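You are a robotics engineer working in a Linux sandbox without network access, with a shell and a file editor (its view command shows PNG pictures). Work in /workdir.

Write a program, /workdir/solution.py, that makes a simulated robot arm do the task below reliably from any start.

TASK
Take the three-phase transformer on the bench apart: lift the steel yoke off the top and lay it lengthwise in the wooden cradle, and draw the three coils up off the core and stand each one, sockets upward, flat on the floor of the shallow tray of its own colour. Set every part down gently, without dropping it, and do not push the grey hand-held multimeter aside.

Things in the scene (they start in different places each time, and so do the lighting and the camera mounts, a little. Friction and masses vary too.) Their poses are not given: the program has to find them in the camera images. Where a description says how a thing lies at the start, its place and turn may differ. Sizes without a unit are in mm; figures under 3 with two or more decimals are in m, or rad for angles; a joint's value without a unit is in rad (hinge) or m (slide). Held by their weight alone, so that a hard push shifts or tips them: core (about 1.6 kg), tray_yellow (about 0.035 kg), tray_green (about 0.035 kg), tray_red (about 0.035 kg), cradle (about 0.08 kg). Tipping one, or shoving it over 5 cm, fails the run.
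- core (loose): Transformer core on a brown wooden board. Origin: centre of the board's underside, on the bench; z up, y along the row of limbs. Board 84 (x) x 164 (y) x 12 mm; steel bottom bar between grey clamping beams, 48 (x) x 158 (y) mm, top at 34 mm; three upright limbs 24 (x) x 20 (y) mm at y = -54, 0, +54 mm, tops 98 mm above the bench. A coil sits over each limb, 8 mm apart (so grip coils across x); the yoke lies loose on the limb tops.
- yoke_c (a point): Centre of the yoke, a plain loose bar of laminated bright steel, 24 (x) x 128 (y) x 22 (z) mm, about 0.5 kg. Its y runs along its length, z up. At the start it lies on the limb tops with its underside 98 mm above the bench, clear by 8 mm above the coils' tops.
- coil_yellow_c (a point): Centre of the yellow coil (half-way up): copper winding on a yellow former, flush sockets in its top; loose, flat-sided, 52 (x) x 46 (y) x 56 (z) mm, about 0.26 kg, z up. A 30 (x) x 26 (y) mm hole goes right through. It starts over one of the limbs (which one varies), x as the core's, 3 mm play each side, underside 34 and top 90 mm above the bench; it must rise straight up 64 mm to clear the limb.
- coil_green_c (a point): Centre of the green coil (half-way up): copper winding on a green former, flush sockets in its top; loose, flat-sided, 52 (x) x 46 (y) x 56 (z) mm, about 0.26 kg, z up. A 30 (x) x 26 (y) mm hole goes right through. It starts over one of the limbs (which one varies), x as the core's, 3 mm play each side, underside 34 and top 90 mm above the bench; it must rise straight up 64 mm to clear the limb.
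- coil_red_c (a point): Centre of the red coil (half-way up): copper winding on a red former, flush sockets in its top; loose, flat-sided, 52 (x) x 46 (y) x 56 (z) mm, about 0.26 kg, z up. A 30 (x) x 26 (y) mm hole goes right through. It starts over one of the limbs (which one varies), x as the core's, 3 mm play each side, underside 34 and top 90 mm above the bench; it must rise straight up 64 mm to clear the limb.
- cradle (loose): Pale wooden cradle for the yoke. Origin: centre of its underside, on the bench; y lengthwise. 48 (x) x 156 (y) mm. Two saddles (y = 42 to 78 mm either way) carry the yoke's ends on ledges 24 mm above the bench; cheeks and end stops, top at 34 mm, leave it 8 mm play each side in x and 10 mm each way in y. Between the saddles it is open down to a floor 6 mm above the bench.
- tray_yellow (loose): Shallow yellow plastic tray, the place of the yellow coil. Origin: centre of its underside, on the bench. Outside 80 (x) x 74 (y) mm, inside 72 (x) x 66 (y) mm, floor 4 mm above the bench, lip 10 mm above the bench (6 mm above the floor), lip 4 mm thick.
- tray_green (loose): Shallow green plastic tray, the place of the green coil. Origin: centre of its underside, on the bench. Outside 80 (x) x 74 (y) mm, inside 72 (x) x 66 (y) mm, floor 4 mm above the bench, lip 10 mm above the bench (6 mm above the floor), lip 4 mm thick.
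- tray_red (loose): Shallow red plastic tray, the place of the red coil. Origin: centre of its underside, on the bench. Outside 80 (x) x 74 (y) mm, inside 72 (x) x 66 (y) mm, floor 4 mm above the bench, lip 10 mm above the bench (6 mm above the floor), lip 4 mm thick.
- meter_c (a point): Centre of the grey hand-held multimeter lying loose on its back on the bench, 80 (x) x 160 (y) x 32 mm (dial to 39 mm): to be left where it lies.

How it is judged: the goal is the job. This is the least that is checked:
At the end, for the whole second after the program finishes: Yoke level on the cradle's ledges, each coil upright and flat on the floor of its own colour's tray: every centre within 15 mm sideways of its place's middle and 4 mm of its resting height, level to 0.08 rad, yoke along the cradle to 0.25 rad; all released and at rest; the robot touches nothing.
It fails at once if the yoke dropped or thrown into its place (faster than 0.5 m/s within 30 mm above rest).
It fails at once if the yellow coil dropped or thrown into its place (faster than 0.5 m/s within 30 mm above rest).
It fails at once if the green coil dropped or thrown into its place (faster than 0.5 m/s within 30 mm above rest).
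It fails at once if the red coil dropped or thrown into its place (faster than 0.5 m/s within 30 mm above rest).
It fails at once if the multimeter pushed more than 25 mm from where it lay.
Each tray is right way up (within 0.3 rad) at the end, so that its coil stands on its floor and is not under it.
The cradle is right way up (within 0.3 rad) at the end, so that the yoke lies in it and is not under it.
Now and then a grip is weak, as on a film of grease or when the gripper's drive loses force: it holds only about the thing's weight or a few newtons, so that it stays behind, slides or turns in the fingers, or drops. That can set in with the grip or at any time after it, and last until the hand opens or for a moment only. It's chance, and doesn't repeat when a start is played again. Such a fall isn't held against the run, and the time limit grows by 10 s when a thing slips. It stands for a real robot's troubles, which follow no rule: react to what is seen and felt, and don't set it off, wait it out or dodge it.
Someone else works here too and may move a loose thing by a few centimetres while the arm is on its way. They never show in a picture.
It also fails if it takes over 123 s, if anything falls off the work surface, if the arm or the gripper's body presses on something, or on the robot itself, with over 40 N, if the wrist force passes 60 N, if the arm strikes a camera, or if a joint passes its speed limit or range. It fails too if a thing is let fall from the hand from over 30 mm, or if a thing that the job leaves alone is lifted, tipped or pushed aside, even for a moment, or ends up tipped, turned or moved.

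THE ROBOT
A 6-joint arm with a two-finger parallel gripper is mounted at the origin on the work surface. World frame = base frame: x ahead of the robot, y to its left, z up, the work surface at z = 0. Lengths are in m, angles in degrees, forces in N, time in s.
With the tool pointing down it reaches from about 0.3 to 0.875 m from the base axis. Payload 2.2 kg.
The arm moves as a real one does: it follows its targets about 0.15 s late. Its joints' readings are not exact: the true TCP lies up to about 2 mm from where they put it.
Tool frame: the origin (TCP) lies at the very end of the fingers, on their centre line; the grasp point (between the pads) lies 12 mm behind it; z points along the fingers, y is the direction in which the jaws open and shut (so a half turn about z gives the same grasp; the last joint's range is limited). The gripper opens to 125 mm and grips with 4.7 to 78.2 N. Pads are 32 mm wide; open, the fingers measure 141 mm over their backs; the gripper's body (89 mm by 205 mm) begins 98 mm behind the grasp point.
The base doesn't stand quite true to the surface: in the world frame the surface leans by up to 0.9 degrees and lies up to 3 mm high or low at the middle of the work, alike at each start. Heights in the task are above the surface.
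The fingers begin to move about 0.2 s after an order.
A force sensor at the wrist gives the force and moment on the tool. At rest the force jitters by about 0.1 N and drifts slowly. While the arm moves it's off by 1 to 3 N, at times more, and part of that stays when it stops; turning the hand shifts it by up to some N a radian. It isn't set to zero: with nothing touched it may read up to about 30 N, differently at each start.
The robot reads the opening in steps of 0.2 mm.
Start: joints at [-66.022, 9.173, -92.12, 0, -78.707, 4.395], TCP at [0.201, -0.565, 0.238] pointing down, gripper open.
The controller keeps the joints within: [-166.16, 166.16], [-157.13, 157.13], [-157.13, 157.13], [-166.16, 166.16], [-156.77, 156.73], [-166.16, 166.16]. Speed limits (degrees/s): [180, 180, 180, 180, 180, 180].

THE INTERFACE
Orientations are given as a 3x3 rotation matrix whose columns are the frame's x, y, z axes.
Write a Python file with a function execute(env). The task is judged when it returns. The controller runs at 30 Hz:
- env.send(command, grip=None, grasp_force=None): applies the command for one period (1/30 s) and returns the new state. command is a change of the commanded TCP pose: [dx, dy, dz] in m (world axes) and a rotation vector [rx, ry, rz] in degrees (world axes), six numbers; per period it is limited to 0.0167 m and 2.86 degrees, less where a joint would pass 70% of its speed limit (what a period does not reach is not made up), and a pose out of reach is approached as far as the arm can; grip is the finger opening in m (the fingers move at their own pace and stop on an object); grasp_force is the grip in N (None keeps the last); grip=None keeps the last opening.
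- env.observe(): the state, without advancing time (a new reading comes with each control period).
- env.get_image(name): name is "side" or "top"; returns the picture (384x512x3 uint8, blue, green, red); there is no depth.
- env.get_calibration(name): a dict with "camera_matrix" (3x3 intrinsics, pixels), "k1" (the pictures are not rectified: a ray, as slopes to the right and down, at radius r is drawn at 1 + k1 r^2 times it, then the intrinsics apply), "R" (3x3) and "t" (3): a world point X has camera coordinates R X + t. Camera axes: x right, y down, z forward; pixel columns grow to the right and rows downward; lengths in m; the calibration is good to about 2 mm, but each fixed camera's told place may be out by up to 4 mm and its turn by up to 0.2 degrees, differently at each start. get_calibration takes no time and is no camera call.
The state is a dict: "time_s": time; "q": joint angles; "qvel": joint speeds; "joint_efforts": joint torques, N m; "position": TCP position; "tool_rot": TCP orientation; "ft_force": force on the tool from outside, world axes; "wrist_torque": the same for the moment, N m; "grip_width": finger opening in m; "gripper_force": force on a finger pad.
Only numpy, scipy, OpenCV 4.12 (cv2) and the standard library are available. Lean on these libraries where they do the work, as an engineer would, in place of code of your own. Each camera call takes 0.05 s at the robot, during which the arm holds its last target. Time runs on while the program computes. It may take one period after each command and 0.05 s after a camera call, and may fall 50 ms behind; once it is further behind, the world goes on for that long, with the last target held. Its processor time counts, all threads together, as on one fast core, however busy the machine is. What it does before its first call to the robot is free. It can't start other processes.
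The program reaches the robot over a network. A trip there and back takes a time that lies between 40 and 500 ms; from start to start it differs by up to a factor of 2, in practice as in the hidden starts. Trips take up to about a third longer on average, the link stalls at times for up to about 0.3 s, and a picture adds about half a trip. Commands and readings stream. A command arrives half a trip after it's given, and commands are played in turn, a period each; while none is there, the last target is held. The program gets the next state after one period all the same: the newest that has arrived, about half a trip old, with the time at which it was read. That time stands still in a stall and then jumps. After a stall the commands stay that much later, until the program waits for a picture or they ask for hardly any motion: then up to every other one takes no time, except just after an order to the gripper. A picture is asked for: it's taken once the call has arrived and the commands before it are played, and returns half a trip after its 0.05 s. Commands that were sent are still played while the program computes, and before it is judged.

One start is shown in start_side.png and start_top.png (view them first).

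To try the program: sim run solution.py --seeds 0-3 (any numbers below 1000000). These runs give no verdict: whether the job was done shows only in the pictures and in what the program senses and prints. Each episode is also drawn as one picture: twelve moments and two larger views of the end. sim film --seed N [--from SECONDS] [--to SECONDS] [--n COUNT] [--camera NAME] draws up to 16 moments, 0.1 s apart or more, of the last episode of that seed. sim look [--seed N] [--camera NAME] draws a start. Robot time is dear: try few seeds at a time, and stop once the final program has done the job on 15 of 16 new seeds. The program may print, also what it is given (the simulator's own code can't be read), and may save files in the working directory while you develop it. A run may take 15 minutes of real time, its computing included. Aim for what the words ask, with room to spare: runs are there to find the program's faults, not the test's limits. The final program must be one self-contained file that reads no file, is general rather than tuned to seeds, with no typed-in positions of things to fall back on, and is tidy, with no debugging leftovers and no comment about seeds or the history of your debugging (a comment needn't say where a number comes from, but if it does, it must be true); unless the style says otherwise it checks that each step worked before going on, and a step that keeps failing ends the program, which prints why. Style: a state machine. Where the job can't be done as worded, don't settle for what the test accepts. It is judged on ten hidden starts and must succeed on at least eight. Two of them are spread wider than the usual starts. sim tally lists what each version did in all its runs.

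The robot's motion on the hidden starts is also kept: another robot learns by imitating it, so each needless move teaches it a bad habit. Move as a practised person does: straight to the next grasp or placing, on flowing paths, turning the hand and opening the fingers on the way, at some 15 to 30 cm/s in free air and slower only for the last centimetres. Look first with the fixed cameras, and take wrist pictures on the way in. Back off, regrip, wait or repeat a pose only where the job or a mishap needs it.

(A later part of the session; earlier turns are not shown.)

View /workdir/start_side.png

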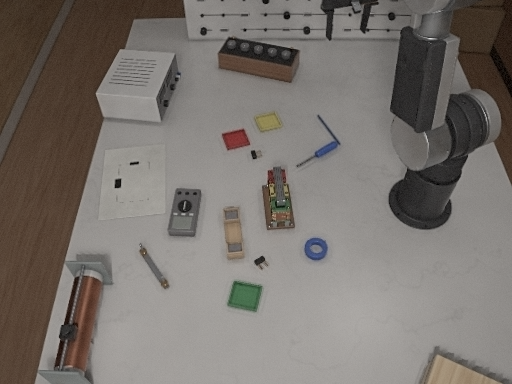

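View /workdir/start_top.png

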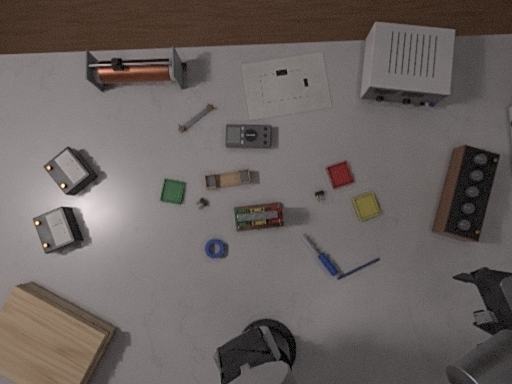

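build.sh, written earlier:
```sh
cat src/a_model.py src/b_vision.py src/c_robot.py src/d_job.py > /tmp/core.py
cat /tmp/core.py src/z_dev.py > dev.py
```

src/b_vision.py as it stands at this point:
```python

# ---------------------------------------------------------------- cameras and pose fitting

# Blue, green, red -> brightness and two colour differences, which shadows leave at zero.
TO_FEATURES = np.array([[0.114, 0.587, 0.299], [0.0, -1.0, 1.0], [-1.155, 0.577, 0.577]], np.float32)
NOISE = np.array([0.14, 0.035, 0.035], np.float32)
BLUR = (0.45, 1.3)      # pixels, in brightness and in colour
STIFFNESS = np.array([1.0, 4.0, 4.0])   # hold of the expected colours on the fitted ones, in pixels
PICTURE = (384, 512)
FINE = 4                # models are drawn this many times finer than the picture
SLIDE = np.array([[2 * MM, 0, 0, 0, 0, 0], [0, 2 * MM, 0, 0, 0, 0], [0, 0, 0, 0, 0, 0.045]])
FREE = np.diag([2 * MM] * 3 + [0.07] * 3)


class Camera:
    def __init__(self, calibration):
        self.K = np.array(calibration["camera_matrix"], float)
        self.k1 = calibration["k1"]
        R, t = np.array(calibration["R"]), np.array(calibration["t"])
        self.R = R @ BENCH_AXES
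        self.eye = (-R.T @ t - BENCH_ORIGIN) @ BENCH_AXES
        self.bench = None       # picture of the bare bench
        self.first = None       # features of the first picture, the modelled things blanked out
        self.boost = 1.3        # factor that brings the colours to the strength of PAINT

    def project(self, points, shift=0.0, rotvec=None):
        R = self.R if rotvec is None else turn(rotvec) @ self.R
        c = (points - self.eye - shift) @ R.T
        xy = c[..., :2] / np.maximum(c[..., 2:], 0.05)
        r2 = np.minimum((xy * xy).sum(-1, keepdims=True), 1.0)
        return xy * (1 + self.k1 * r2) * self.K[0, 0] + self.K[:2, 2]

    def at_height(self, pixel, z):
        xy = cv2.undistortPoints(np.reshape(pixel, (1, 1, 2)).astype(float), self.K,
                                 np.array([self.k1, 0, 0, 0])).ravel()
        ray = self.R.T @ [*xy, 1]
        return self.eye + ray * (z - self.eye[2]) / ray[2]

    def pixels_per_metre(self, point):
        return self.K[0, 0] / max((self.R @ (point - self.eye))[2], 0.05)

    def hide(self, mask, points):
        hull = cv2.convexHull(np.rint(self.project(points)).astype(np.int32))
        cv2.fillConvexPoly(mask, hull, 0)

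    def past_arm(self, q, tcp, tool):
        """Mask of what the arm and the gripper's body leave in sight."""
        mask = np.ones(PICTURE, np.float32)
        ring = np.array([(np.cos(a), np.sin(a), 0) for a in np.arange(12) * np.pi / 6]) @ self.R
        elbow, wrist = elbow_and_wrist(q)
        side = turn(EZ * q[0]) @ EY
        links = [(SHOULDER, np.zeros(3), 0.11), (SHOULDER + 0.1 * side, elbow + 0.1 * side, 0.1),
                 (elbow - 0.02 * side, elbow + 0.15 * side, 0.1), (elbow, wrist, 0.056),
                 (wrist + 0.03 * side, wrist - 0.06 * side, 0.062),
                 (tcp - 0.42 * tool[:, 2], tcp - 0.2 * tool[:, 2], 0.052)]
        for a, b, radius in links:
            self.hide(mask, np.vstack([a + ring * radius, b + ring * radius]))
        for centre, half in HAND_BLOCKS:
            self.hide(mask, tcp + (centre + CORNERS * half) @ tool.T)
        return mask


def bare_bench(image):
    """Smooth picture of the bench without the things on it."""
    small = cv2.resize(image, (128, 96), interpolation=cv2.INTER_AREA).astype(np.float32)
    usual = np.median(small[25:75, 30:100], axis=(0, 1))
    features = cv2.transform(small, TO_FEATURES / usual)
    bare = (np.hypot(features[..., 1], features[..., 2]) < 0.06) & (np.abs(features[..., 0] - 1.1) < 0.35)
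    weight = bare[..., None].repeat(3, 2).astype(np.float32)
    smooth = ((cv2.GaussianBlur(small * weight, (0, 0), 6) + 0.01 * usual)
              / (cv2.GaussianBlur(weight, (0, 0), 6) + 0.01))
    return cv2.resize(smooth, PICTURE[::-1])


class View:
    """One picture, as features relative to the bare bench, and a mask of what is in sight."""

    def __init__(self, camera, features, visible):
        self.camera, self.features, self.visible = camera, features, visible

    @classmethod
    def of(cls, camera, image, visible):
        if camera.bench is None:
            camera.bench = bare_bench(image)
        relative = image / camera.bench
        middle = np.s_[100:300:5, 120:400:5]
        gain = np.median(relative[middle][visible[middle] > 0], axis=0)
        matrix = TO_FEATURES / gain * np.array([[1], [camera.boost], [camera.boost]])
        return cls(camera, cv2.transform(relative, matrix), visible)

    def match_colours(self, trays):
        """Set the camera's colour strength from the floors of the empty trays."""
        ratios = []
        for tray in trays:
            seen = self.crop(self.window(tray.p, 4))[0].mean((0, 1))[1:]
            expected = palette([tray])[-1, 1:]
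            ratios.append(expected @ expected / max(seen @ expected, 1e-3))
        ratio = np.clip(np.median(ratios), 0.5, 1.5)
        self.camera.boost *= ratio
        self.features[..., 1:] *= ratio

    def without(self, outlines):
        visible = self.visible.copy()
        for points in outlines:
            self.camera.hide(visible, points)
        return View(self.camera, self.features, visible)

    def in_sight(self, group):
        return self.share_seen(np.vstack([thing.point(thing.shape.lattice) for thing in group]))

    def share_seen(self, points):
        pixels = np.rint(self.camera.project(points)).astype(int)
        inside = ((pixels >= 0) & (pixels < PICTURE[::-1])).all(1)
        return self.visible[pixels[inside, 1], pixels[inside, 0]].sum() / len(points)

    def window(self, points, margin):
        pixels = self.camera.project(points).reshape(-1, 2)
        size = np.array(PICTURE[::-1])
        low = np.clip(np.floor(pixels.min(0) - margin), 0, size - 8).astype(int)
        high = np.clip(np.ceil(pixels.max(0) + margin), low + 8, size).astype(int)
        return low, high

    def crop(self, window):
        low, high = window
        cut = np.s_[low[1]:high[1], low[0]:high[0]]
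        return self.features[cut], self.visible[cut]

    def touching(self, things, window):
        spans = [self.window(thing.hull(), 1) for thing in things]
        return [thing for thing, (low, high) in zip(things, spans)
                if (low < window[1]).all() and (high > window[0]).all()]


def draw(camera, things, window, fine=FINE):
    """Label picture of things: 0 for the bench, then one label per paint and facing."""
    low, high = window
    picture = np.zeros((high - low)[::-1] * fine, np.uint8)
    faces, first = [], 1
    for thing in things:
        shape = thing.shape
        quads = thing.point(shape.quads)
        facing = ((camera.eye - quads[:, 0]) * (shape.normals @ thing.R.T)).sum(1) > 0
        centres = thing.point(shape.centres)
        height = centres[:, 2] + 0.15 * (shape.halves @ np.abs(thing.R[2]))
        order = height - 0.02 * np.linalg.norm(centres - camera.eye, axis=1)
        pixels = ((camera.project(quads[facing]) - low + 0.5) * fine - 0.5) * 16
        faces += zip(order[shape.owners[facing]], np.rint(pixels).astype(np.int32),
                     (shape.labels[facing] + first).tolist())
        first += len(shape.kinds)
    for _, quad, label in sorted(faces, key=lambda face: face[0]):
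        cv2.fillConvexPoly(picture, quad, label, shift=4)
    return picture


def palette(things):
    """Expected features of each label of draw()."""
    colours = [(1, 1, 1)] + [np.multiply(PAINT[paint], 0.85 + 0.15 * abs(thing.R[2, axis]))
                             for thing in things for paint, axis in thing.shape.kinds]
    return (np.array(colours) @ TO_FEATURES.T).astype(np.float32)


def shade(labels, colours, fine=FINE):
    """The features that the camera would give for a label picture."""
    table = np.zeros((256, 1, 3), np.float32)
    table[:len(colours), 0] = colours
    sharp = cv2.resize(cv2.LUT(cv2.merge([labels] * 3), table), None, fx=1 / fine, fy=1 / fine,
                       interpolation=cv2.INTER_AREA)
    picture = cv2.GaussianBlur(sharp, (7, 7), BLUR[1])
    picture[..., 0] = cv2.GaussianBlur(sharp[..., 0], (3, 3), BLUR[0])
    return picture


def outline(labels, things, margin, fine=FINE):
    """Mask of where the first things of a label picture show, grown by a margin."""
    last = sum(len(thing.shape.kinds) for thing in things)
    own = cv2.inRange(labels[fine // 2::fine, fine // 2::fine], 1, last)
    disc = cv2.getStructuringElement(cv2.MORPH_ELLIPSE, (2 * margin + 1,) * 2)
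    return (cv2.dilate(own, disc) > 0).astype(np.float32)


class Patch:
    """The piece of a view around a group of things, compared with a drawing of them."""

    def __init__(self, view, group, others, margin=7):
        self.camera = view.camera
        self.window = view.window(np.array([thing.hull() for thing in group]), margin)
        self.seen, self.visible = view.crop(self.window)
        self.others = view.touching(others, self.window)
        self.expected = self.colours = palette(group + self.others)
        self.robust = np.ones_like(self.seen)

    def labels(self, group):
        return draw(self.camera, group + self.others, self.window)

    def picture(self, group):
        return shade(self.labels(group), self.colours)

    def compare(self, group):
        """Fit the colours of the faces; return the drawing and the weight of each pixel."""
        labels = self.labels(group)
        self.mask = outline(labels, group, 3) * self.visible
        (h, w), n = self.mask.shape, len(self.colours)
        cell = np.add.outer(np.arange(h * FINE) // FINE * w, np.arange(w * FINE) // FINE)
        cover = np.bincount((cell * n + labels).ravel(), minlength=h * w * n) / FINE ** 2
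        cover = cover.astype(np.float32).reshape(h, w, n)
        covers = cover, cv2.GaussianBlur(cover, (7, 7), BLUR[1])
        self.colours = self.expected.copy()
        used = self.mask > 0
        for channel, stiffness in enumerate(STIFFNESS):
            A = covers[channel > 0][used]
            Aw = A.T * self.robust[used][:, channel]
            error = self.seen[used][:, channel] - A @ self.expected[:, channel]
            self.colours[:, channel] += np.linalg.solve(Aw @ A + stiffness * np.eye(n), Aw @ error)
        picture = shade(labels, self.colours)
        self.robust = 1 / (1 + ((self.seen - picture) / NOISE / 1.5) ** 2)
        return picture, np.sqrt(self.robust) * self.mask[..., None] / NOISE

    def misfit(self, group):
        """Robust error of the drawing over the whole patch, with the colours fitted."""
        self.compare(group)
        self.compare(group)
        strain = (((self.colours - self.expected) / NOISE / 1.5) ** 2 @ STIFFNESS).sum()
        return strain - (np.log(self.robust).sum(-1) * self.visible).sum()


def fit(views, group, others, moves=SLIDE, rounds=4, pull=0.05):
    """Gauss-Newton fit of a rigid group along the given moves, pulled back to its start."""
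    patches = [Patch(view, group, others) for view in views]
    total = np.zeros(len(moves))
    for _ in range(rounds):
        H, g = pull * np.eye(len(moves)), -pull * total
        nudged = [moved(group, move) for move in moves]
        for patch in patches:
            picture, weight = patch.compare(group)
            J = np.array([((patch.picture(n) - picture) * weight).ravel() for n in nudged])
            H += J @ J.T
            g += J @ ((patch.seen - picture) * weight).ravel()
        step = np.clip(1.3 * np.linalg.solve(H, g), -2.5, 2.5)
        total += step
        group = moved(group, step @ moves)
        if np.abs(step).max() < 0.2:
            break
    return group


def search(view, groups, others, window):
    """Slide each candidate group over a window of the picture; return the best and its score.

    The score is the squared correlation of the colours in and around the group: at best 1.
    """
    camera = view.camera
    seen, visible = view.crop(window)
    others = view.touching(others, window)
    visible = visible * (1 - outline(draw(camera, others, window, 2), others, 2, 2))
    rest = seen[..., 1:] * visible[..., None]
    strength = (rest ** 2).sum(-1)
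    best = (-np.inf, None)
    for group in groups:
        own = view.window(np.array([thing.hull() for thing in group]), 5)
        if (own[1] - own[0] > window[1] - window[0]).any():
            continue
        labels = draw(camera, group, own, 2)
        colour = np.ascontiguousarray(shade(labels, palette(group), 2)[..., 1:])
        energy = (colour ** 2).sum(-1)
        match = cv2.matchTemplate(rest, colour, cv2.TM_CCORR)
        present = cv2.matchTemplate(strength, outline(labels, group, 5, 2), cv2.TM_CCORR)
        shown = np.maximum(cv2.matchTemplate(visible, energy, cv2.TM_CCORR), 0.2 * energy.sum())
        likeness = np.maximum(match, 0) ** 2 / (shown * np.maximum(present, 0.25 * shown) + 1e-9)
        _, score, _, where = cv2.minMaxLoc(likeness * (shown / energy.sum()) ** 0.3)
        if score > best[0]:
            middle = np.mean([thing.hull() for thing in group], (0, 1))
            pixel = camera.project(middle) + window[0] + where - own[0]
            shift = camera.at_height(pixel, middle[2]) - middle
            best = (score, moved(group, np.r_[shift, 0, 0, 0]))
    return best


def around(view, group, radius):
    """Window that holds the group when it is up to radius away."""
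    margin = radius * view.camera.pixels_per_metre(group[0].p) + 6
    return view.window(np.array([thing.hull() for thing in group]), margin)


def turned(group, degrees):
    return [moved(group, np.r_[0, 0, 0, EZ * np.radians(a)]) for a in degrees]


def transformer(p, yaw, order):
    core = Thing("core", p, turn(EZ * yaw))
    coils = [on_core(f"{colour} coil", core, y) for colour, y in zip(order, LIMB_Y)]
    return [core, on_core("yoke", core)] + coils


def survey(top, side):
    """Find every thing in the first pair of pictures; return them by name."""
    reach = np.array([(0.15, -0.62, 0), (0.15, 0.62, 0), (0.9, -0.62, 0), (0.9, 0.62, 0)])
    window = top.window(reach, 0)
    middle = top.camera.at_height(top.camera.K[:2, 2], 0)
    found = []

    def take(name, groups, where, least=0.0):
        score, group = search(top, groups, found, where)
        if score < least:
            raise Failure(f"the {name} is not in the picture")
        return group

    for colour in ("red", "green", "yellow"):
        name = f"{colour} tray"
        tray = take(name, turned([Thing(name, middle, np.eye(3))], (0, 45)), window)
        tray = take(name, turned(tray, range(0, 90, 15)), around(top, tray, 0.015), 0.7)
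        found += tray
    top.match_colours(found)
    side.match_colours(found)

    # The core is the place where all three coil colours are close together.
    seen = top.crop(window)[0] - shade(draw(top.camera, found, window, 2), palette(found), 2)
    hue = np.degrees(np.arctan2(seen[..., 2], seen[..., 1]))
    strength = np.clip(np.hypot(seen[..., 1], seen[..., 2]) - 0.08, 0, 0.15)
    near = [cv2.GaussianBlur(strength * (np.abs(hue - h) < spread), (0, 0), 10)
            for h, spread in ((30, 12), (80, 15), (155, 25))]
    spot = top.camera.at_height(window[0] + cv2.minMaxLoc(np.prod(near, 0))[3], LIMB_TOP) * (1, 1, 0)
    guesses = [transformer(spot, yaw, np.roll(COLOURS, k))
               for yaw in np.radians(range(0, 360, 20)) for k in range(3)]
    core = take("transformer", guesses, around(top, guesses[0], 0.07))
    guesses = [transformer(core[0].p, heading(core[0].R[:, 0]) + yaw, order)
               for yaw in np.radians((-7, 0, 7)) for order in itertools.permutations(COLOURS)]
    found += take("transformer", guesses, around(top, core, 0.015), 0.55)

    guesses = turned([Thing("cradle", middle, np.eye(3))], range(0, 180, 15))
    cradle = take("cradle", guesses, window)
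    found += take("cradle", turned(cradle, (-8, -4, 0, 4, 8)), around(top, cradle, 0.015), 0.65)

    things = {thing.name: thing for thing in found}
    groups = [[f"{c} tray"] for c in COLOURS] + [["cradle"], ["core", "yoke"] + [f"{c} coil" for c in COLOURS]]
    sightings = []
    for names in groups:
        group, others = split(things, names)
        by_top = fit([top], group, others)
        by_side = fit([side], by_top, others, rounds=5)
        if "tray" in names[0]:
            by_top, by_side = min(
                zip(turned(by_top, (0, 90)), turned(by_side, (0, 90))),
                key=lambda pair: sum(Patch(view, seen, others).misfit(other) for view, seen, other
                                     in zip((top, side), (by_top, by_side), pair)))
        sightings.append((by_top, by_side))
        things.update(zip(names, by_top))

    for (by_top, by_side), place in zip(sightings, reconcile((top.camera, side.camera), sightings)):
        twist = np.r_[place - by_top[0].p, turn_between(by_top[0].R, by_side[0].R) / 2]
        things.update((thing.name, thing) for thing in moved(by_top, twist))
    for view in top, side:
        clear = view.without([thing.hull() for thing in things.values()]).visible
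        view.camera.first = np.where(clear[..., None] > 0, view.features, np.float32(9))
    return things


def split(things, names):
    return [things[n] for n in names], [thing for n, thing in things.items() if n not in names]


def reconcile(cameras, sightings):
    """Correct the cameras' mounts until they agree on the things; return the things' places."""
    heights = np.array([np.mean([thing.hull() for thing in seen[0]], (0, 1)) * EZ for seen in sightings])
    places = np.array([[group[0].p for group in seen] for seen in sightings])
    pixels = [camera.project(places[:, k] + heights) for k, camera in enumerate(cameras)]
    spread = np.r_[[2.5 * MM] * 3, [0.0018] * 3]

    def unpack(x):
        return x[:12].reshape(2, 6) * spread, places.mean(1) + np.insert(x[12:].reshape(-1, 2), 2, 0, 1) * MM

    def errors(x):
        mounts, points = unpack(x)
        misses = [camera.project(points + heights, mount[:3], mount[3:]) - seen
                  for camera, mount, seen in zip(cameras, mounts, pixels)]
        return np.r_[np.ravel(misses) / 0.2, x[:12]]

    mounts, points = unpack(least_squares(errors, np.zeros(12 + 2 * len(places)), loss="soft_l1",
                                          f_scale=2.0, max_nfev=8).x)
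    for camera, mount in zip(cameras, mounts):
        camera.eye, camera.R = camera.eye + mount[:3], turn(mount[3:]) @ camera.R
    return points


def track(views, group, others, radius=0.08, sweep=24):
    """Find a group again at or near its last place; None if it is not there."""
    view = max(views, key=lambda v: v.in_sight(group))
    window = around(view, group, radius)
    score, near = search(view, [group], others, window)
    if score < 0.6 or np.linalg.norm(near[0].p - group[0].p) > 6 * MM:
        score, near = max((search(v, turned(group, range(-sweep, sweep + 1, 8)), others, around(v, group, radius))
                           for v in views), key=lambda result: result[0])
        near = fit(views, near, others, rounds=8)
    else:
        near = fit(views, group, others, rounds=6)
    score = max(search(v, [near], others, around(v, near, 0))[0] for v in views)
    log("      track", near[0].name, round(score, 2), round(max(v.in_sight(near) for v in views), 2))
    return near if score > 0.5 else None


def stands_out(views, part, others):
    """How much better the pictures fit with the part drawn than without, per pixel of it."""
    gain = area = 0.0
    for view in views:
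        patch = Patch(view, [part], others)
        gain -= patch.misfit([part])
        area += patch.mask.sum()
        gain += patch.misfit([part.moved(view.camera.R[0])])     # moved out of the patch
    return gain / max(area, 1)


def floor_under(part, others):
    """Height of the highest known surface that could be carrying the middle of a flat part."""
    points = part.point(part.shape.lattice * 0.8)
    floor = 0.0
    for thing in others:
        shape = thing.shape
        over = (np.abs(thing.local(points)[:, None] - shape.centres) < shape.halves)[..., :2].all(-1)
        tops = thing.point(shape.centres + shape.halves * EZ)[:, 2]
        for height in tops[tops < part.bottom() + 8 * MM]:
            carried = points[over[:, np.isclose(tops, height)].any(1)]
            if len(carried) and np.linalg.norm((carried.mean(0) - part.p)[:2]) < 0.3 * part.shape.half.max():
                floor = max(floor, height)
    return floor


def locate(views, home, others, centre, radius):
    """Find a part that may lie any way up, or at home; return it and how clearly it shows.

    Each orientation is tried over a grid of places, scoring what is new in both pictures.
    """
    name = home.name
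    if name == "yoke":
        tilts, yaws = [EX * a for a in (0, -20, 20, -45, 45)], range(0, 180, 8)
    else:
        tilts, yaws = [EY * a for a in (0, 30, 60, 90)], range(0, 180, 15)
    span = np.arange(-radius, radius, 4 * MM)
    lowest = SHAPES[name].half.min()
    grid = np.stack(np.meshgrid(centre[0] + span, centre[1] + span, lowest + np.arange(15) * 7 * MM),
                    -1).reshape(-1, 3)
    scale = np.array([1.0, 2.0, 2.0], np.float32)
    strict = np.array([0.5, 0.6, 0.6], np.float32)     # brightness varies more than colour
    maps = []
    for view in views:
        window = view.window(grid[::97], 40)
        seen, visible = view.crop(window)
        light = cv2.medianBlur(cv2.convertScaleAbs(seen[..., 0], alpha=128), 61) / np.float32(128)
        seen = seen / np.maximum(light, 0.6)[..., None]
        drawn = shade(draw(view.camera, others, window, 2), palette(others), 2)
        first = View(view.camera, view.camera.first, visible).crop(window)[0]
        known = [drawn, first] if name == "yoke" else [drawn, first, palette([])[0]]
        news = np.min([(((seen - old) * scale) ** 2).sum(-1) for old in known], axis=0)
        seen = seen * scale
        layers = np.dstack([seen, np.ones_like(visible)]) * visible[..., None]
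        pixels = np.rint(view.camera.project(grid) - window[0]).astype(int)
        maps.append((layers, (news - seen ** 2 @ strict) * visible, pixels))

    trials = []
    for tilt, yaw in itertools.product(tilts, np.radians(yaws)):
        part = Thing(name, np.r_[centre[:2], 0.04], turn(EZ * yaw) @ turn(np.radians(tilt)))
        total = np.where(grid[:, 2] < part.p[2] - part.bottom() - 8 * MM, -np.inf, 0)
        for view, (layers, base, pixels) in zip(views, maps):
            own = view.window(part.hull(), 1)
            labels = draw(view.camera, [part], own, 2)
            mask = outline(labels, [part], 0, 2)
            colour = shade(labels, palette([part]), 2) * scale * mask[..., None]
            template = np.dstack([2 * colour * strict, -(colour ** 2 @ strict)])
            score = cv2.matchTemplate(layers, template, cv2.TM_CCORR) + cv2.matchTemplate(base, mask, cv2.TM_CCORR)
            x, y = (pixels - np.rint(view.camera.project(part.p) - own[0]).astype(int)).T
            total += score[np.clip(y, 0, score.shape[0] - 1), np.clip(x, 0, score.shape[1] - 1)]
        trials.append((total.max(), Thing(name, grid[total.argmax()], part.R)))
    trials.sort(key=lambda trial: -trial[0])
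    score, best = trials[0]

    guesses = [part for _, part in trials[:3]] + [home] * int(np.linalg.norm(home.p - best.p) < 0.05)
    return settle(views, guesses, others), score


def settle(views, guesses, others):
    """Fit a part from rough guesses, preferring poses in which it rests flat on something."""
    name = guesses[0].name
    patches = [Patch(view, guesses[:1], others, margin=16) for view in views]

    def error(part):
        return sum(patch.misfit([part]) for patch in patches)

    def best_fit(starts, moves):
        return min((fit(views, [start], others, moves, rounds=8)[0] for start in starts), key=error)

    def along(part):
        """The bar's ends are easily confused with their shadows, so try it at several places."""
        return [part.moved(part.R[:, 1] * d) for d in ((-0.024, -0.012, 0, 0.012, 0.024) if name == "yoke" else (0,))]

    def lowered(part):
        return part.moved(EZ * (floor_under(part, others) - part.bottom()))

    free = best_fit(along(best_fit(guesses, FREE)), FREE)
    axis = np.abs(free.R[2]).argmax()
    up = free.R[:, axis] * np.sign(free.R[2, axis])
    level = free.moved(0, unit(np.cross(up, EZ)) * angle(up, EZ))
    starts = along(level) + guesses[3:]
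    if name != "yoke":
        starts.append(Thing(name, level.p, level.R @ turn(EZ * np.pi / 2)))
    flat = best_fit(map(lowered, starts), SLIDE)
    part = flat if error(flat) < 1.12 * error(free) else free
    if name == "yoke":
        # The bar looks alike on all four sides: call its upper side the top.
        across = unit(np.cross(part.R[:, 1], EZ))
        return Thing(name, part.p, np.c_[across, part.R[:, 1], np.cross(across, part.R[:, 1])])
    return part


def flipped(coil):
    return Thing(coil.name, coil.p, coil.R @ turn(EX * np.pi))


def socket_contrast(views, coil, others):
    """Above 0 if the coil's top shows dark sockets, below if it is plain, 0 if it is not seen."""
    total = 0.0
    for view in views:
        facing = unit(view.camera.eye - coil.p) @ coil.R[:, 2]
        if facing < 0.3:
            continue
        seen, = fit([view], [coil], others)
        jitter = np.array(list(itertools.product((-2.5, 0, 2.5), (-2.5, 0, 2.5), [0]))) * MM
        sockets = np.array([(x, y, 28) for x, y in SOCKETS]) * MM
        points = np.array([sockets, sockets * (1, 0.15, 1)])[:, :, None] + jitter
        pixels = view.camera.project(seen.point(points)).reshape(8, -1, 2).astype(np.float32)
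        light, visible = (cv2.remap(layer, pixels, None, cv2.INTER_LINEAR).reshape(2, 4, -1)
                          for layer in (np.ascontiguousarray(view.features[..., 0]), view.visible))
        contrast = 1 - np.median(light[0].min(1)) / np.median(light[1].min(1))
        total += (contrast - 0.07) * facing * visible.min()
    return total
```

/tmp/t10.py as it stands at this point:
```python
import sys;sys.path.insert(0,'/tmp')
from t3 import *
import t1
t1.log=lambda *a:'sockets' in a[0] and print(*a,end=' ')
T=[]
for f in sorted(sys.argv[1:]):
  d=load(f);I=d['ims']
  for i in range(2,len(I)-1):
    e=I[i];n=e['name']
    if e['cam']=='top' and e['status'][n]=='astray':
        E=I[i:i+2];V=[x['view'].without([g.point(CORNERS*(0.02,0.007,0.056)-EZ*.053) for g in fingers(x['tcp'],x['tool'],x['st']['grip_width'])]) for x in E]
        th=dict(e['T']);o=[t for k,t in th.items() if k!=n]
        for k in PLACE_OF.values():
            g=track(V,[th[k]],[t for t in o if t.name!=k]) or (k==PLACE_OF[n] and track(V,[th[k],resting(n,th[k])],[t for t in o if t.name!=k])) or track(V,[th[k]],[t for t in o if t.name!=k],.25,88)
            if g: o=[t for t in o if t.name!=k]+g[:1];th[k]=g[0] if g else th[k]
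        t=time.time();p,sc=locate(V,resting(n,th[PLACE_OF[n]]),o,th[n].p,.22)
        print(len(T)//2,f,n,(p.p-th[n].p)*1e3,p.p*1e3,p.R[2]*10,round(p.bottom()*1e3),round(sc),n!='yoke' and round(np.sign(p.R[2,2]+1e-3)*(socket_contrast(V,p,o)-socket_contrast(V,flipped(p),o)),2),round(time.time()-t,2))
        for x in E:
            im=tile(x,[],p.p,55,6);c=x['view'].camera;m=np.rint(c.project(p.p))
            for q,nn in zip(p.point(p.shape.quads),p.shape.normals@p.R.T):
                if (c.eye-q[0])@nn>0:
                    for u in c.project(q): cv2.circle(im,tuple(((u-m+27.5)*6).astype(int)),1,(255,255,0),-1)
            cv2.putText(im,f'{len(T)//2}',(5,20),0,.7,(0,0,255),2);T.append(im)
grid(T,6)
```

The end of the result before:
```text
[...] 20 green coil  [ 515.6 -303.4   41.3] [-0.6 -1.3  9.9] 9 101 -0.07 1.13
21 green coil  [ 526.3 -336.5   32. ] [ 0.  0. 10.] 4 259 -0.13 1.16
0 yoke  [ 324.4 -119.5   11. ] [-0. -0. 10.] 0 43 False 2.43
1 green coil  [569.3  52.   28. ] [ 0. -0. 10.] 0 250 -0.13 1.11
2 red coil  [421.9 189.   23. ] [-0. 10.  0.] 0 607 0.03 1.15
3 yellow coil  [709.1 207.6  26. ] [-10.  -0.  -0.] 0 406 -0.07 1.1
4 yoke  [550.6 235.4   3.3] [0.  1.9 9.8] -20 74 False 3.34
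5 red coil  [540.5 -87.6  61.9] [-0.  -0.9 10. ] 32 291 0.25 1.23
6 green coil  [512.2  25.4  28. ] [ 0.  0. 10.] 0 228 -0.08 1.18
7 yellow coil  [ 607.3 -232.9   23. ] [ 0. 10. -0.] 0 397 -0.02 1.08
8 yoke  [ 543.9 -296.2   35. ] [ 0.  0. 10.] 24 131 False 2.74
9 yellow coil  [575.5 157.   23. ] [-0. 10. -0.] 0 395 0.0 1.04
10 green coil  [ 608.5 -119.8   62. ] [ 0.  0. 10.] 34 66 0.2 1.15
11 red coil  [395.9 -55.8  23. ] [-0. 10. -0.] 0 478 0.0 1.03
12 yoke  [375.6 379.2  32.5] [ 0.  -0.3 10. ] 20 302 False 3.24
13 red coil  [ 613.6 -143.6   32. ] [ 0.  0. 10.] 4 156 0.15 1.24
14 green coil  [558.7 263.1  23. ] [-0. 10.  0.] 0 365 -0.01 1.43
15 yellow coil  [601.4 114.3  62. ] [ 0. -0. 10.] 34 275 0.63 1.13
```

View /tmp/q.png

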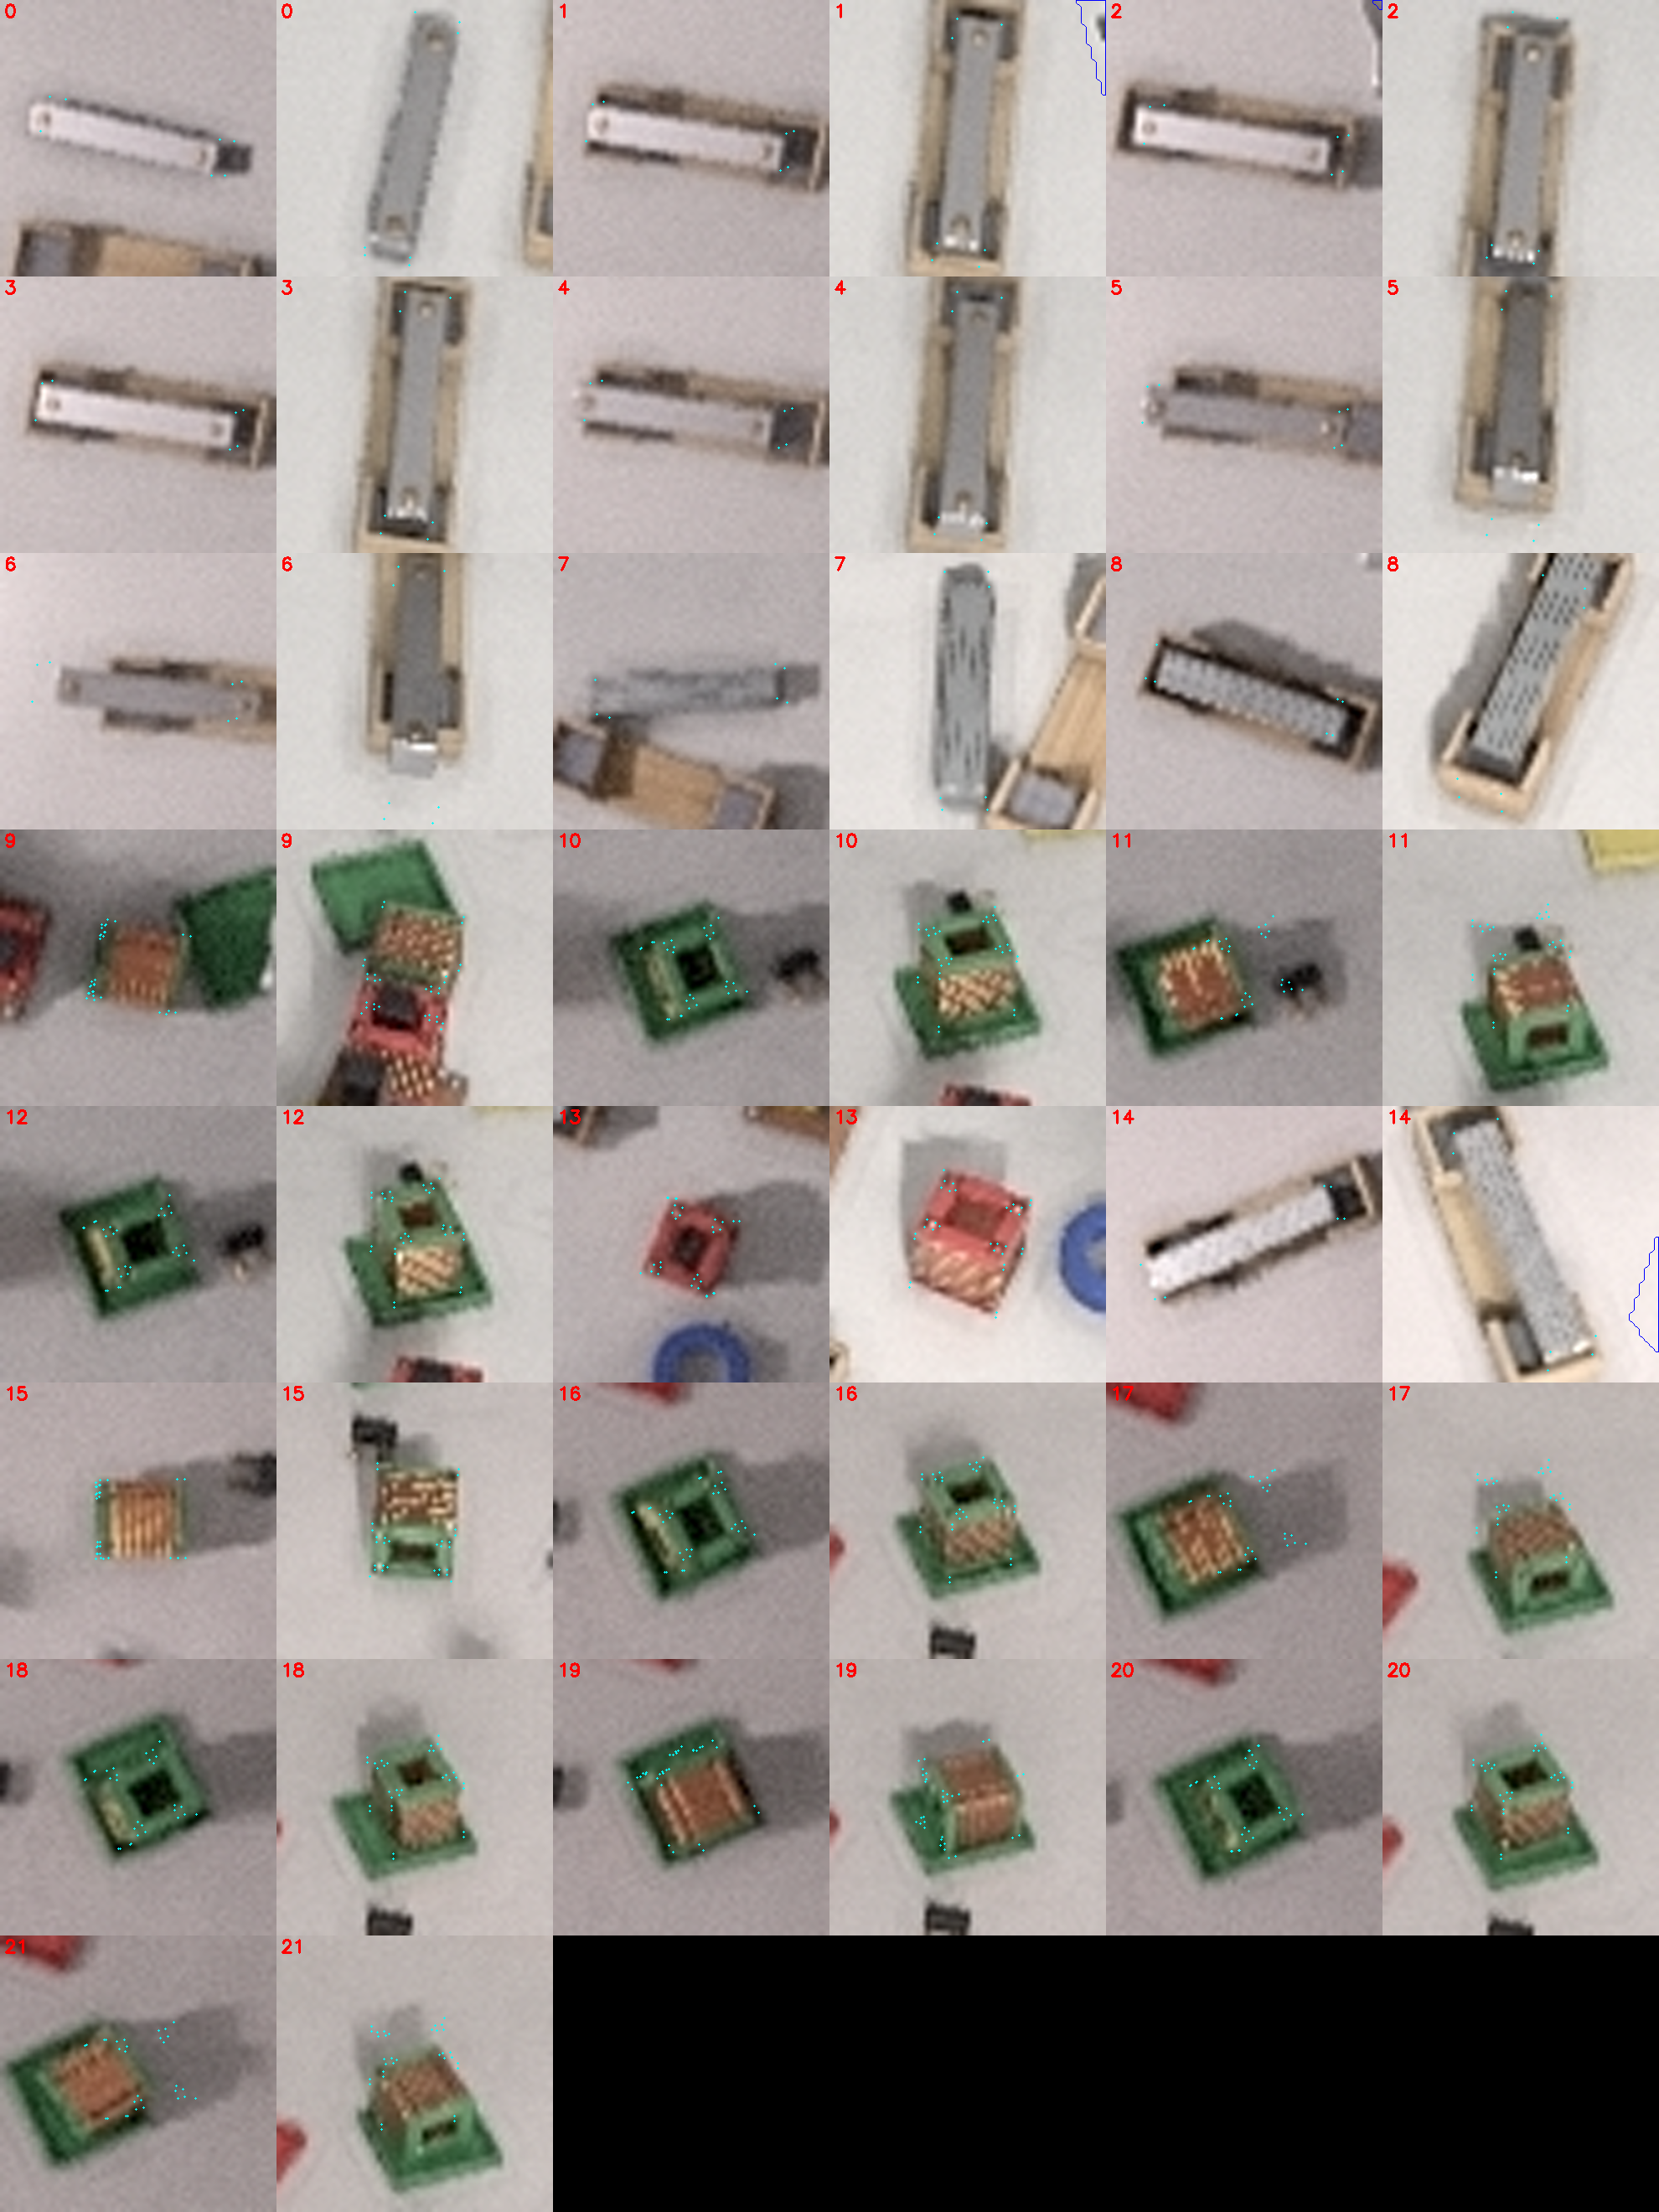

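```bash
cd /workdir; python3 - <<'E'
s=open('src/b_vision.py').read()
a=s.index("    def misfit(");b=s.index("\n\ndef fit(")
s=s[:a]+'''    def misfit(self, group):
        """Robust error over the whole patch, in which shadows beside the group count little."""
        self.robust = np.ones_like(self.seen)
        self.compare(group)
        self.compare(group)
        own = np.s_[1:1 + sum(len(thing.shape.kinds) for thing in group)]
        colours = self.expected.copy()
        colours[own] += (self.colours - self.expected)[own] * (1, 0.5, 0.5)
        labels = self.labels(group)
        error = (self.seen - shade(labels, colours)) / NOISE / 1.5
        error[(outline(labels, group, 0) == 0) & (error[..., 0] < 0), 0] *= 0.35
        return (np.log1p(error ** 2).sum(-1) * self.visible).sum()
'''+s[b:]
s=s.replace("starts = along(level) + guesses[3:]","starts = along(level) + [home for home in guesses[3:] if axis == 2 or name == \"yoke\"]")
s=s.replace("part = flat if error(flat) < 1.12 * error(free) else free","""area = sum(patch.mask.sum() for patch in patches)
    log("      flat", round((error(flat) - error(free)) / area, 2), np.degrees(angle(up, EZ)).round(), (flat.p - free.p) * 1e3)
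    part = flat if error(flat) < error(free) + 0.15 * area else free""")
open('src/b_vision.py','w').write(s)
E
sed -i "s/'sockets' in a\[0\]/'flat' in a[0]/" /tmp/t10.py; sh build.sh; OMP_NUM_THREADS=1 python3 /tmp/t10.py data/r23852358.pkl data/r23859455.pkl data/r23860811.pkl | sed 's/data[^ ]* \([a-z ]*\)\[[^]]*\]/\1/' ; cp /tmp/p.png /tmp/q.png;  OMP_NUM_THREADS=1 python3 /tmp/t10.py drops/r230*.pkl | sed 's/drops[^ ]* \([a-z ]*\)\[[^]]*\]/\1/'
```

View /tmp/q.png

```text
      flat 0.03 22.0 [ -1.9  -3.8 -10. ] 0 yoke  [426.9 358.   11. ] [ 0. -0. 10.] 0 43 False 2.99
      flat 0.0 8.0 [ -1.5  -3.1 -13.1] 1 yoke  [338.2 354.3  35. ] [ 0.  0. 10.] 24 39 False 3.19
      flat 0.07 6.0 [ -1.4   3.6 -13.9] 2 yoke  [336.6 342.7  35. ] [ 0.  0. 10.] 24 50 False 3.04
      flat -0.0 4.0 [-0.4  0.4 -3.9] 3 yoke  [340.  349.8  35. ] [ 0. -0. 10.] 24 44 False 3.07
      flat -0.01 8.0 [ -1.8  -4.5 -15.2] 4 yoke  [341.  360.9  35. ] [ 0. -0. 10.] 24 53 False 3.15
      flat -0.02 17.0 [-0.5 -5.7 -2.2] 5 yoke  [341.6 370.2  35. ] [ 0. -0. 10.] 24 83 False 3.14
      flat 0.04 31.0 [ -3.1 -26.7 -13.5] 6 yoke  [345.1 365.3  35. ] [ 0.  0. 10.] 24 78 False 3.13
      flat 0.0 21.0 [0.1 4.3 5.9] 7 yoke  [588.7 274.5  11. ] [-0. -0. 10.] 0 77 False 3.09
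      flat 0.11 18.0 [ -3.  -13.1  -7.7] 8 yoke  [523.2 292.4  35. ] [ 0. -0. 10.] 24 114 False 3.1
      flat -0.17 11.0 [-0.4 -4.3  1.6] 9 green coil  [ 495.3 -118.4   23. ] [-0. 10.  0.] 0 192 -0.05 1.09
      flat -0.02 4.0 [ 0.1 -2.3 -6.7] 10 green coil  [ 518.6 -196.3   32. ] [ 0.  0. 10.] 4 160 -0.05 1.01
      flat 0.02 8.0 [ 2.  -5.1 -4.8] 11 green coil  [ 518.9 -197.1   23. ] [ 0. 10.  0.] 0 309 0.03 1.02
      flat -0.03 2.0 [ 0.1 -3.  -5.7] 12 green coil  [ 520.2 -195.    32. ] [-0. -0. 10.] 4 160 0.19 1.01
      flat 0.02 1.0 [ 0.  -0.2 -1.6] 13 red coil  [410. 148.  28.] [ 0. -0. 10.] 0 620 0.3 1.21
      flat 0.01 10.0 [ 1.6 -0.8 -4.4] 14 yoke  [399.1 411.6  35. ] [-0.  0. 10.] 24 227 False 3.14
      flat -0.18 7.0 [ 0.4 -3.7 -0.6] 15 green coil  [ 482.9 -115.6   23. ] [-0. 10. -0.] 0 219 0.11 1.03
      flat -0.06 6.0 [ 0.1 -4.1 -9.7] 16 green coil  [ 512.1 -298.1   32. ] [ 0.  0. 10.] 4 119 0.2 1.15
      flat -0.01 9.0 [ 1.4 -6.2 -3.4] 17 green coil  [ 515.1 -302.6   23. ] [-0. 10.  0.] 0 230 0.1 1.1
      flat -0.0 6.0 [ 0.7 -3.3 -8.6] 18 green coil  [ 505.2 -300.3   32. ] [-0.  0. 10.] 4 109 -0.13 1.15
      flat -0.12 2.0 [-0.1  0.4 -0.2] 19 green coil  [ 505.5 -300.8   27. ] [-0. 10.  0.] 4 241 -0.02 1.1
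      flat 0.06 8.0 [-0.4 -2.3 -9.3] 20 green coil  [ 515.2 -305.8   32. ] [ 0.  0. 10.] 4 101 -0.12 1.19
      flat 0.08 7.0 [ 2.6 -5.8 -6.4] 21 green coil  [ 517.5 -305.7   23. ] [ 0. 10.  0.] 0 259 -0.01 1.18
      flat 0.0 6.0 [-0.5 -0.1 -0.7] 0 yoke  [ 324.2 -119.4   11. ] [-0. -0. 10.] 0 43 False 2.46
      flat 0.05 3.0 [-0.4 -0.2 -0.7] 1 green coil  [569.3  52.   28. ] [-0.  0. 10.] 0 250 -0.12 1.06
      flat 0.06 4.0 [0.6 0.4 2.8] 2 red coil  [422.  188.9  26. ] [-10.   0.  -0.] 0 607 -0.01 1.11
      flat 0.13 8.0 [-1.4  0.9  1.4] 3 yellow coil  [709.1 207.5  26. ] [-10.  -0.  -0.] 0 406 -0.06 1.02
      flat 0.0 8.0 [-1.6 -4.2 -5.2] 4 yoke  [546.9 237.6  11. ] [ 0. -0. 10.] 0 74 False 3.2
      flat 0.41 4.0 [0.3 2.8 0.1] 5 red coil  [540.4 -88.1  61.9] [-0.1 -0.7 10. ] 32 291 0.26 1.2
      flat 0.0 4.0 [-1.  -2.6 -3. ] 6 green coil  [512.2  25.4  28. ] [ 0.  0. 10.] 0 228 -0.08 1.15
      flat -0.09 1.0 [ 0.3 -0.7 -4.1] 7 yellow coil  [ 607.3 -232.9   23. ] [ 0. 10. -0.] 0 397 -0.02 1.02
      flat 0.08 8.0 [  0.8  -5.8 -11. ] 8 yoke  [ 543.6 -299.1   35. ] [ 0.  0. 10.] 24 131 False 2.66
      flat -0.17 5.0 [ 0.6 -0.9  4.1] 9 yellow coil  [575.5 156.6  23. ] [ 0. 10.  0.] 0 395 0.15 1.05
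      flat 0.05 6.0 [ 0.3 -0.7  0.3] 10 green coil  [ 608.5 -119.8   62. ] [ 0.  0. 10.] 34 66 0.2 1.05
      flat 0.04 8.0 [0.6 1.4 1.8] 11 red coil  [395.9 -55.8  23. ] [-0. 10. -0.] 0 478 0.0 0.9
      flat 0.33 40.0 [ 4.4 -4.4  2.5] 12 yoke  [375.6 379.2  32.5] [ 0.  -0.3 10. ] 20 302 False 2.7
      flat 0.08 12.0 [-0.4 -6.8 -7.6] 13 red coil  [ 613.5 -143.7   32. ] [ 0.  0. 10.] 4 156 0.18 1.13
      flat 0.03 7.0 [-0.5 -2.9  0.2] 14 green coil  [558.7 263.1  23. ] [-0. 10.  0.] 0 365 -0.01 1.3
      flat 0.02 3.0 [ 0.  -0.6 -1.2] 15 yellow coil  [601.7 113.9  62. ] [ 0. -0. 10.] 34 275 0.66 1.06
```

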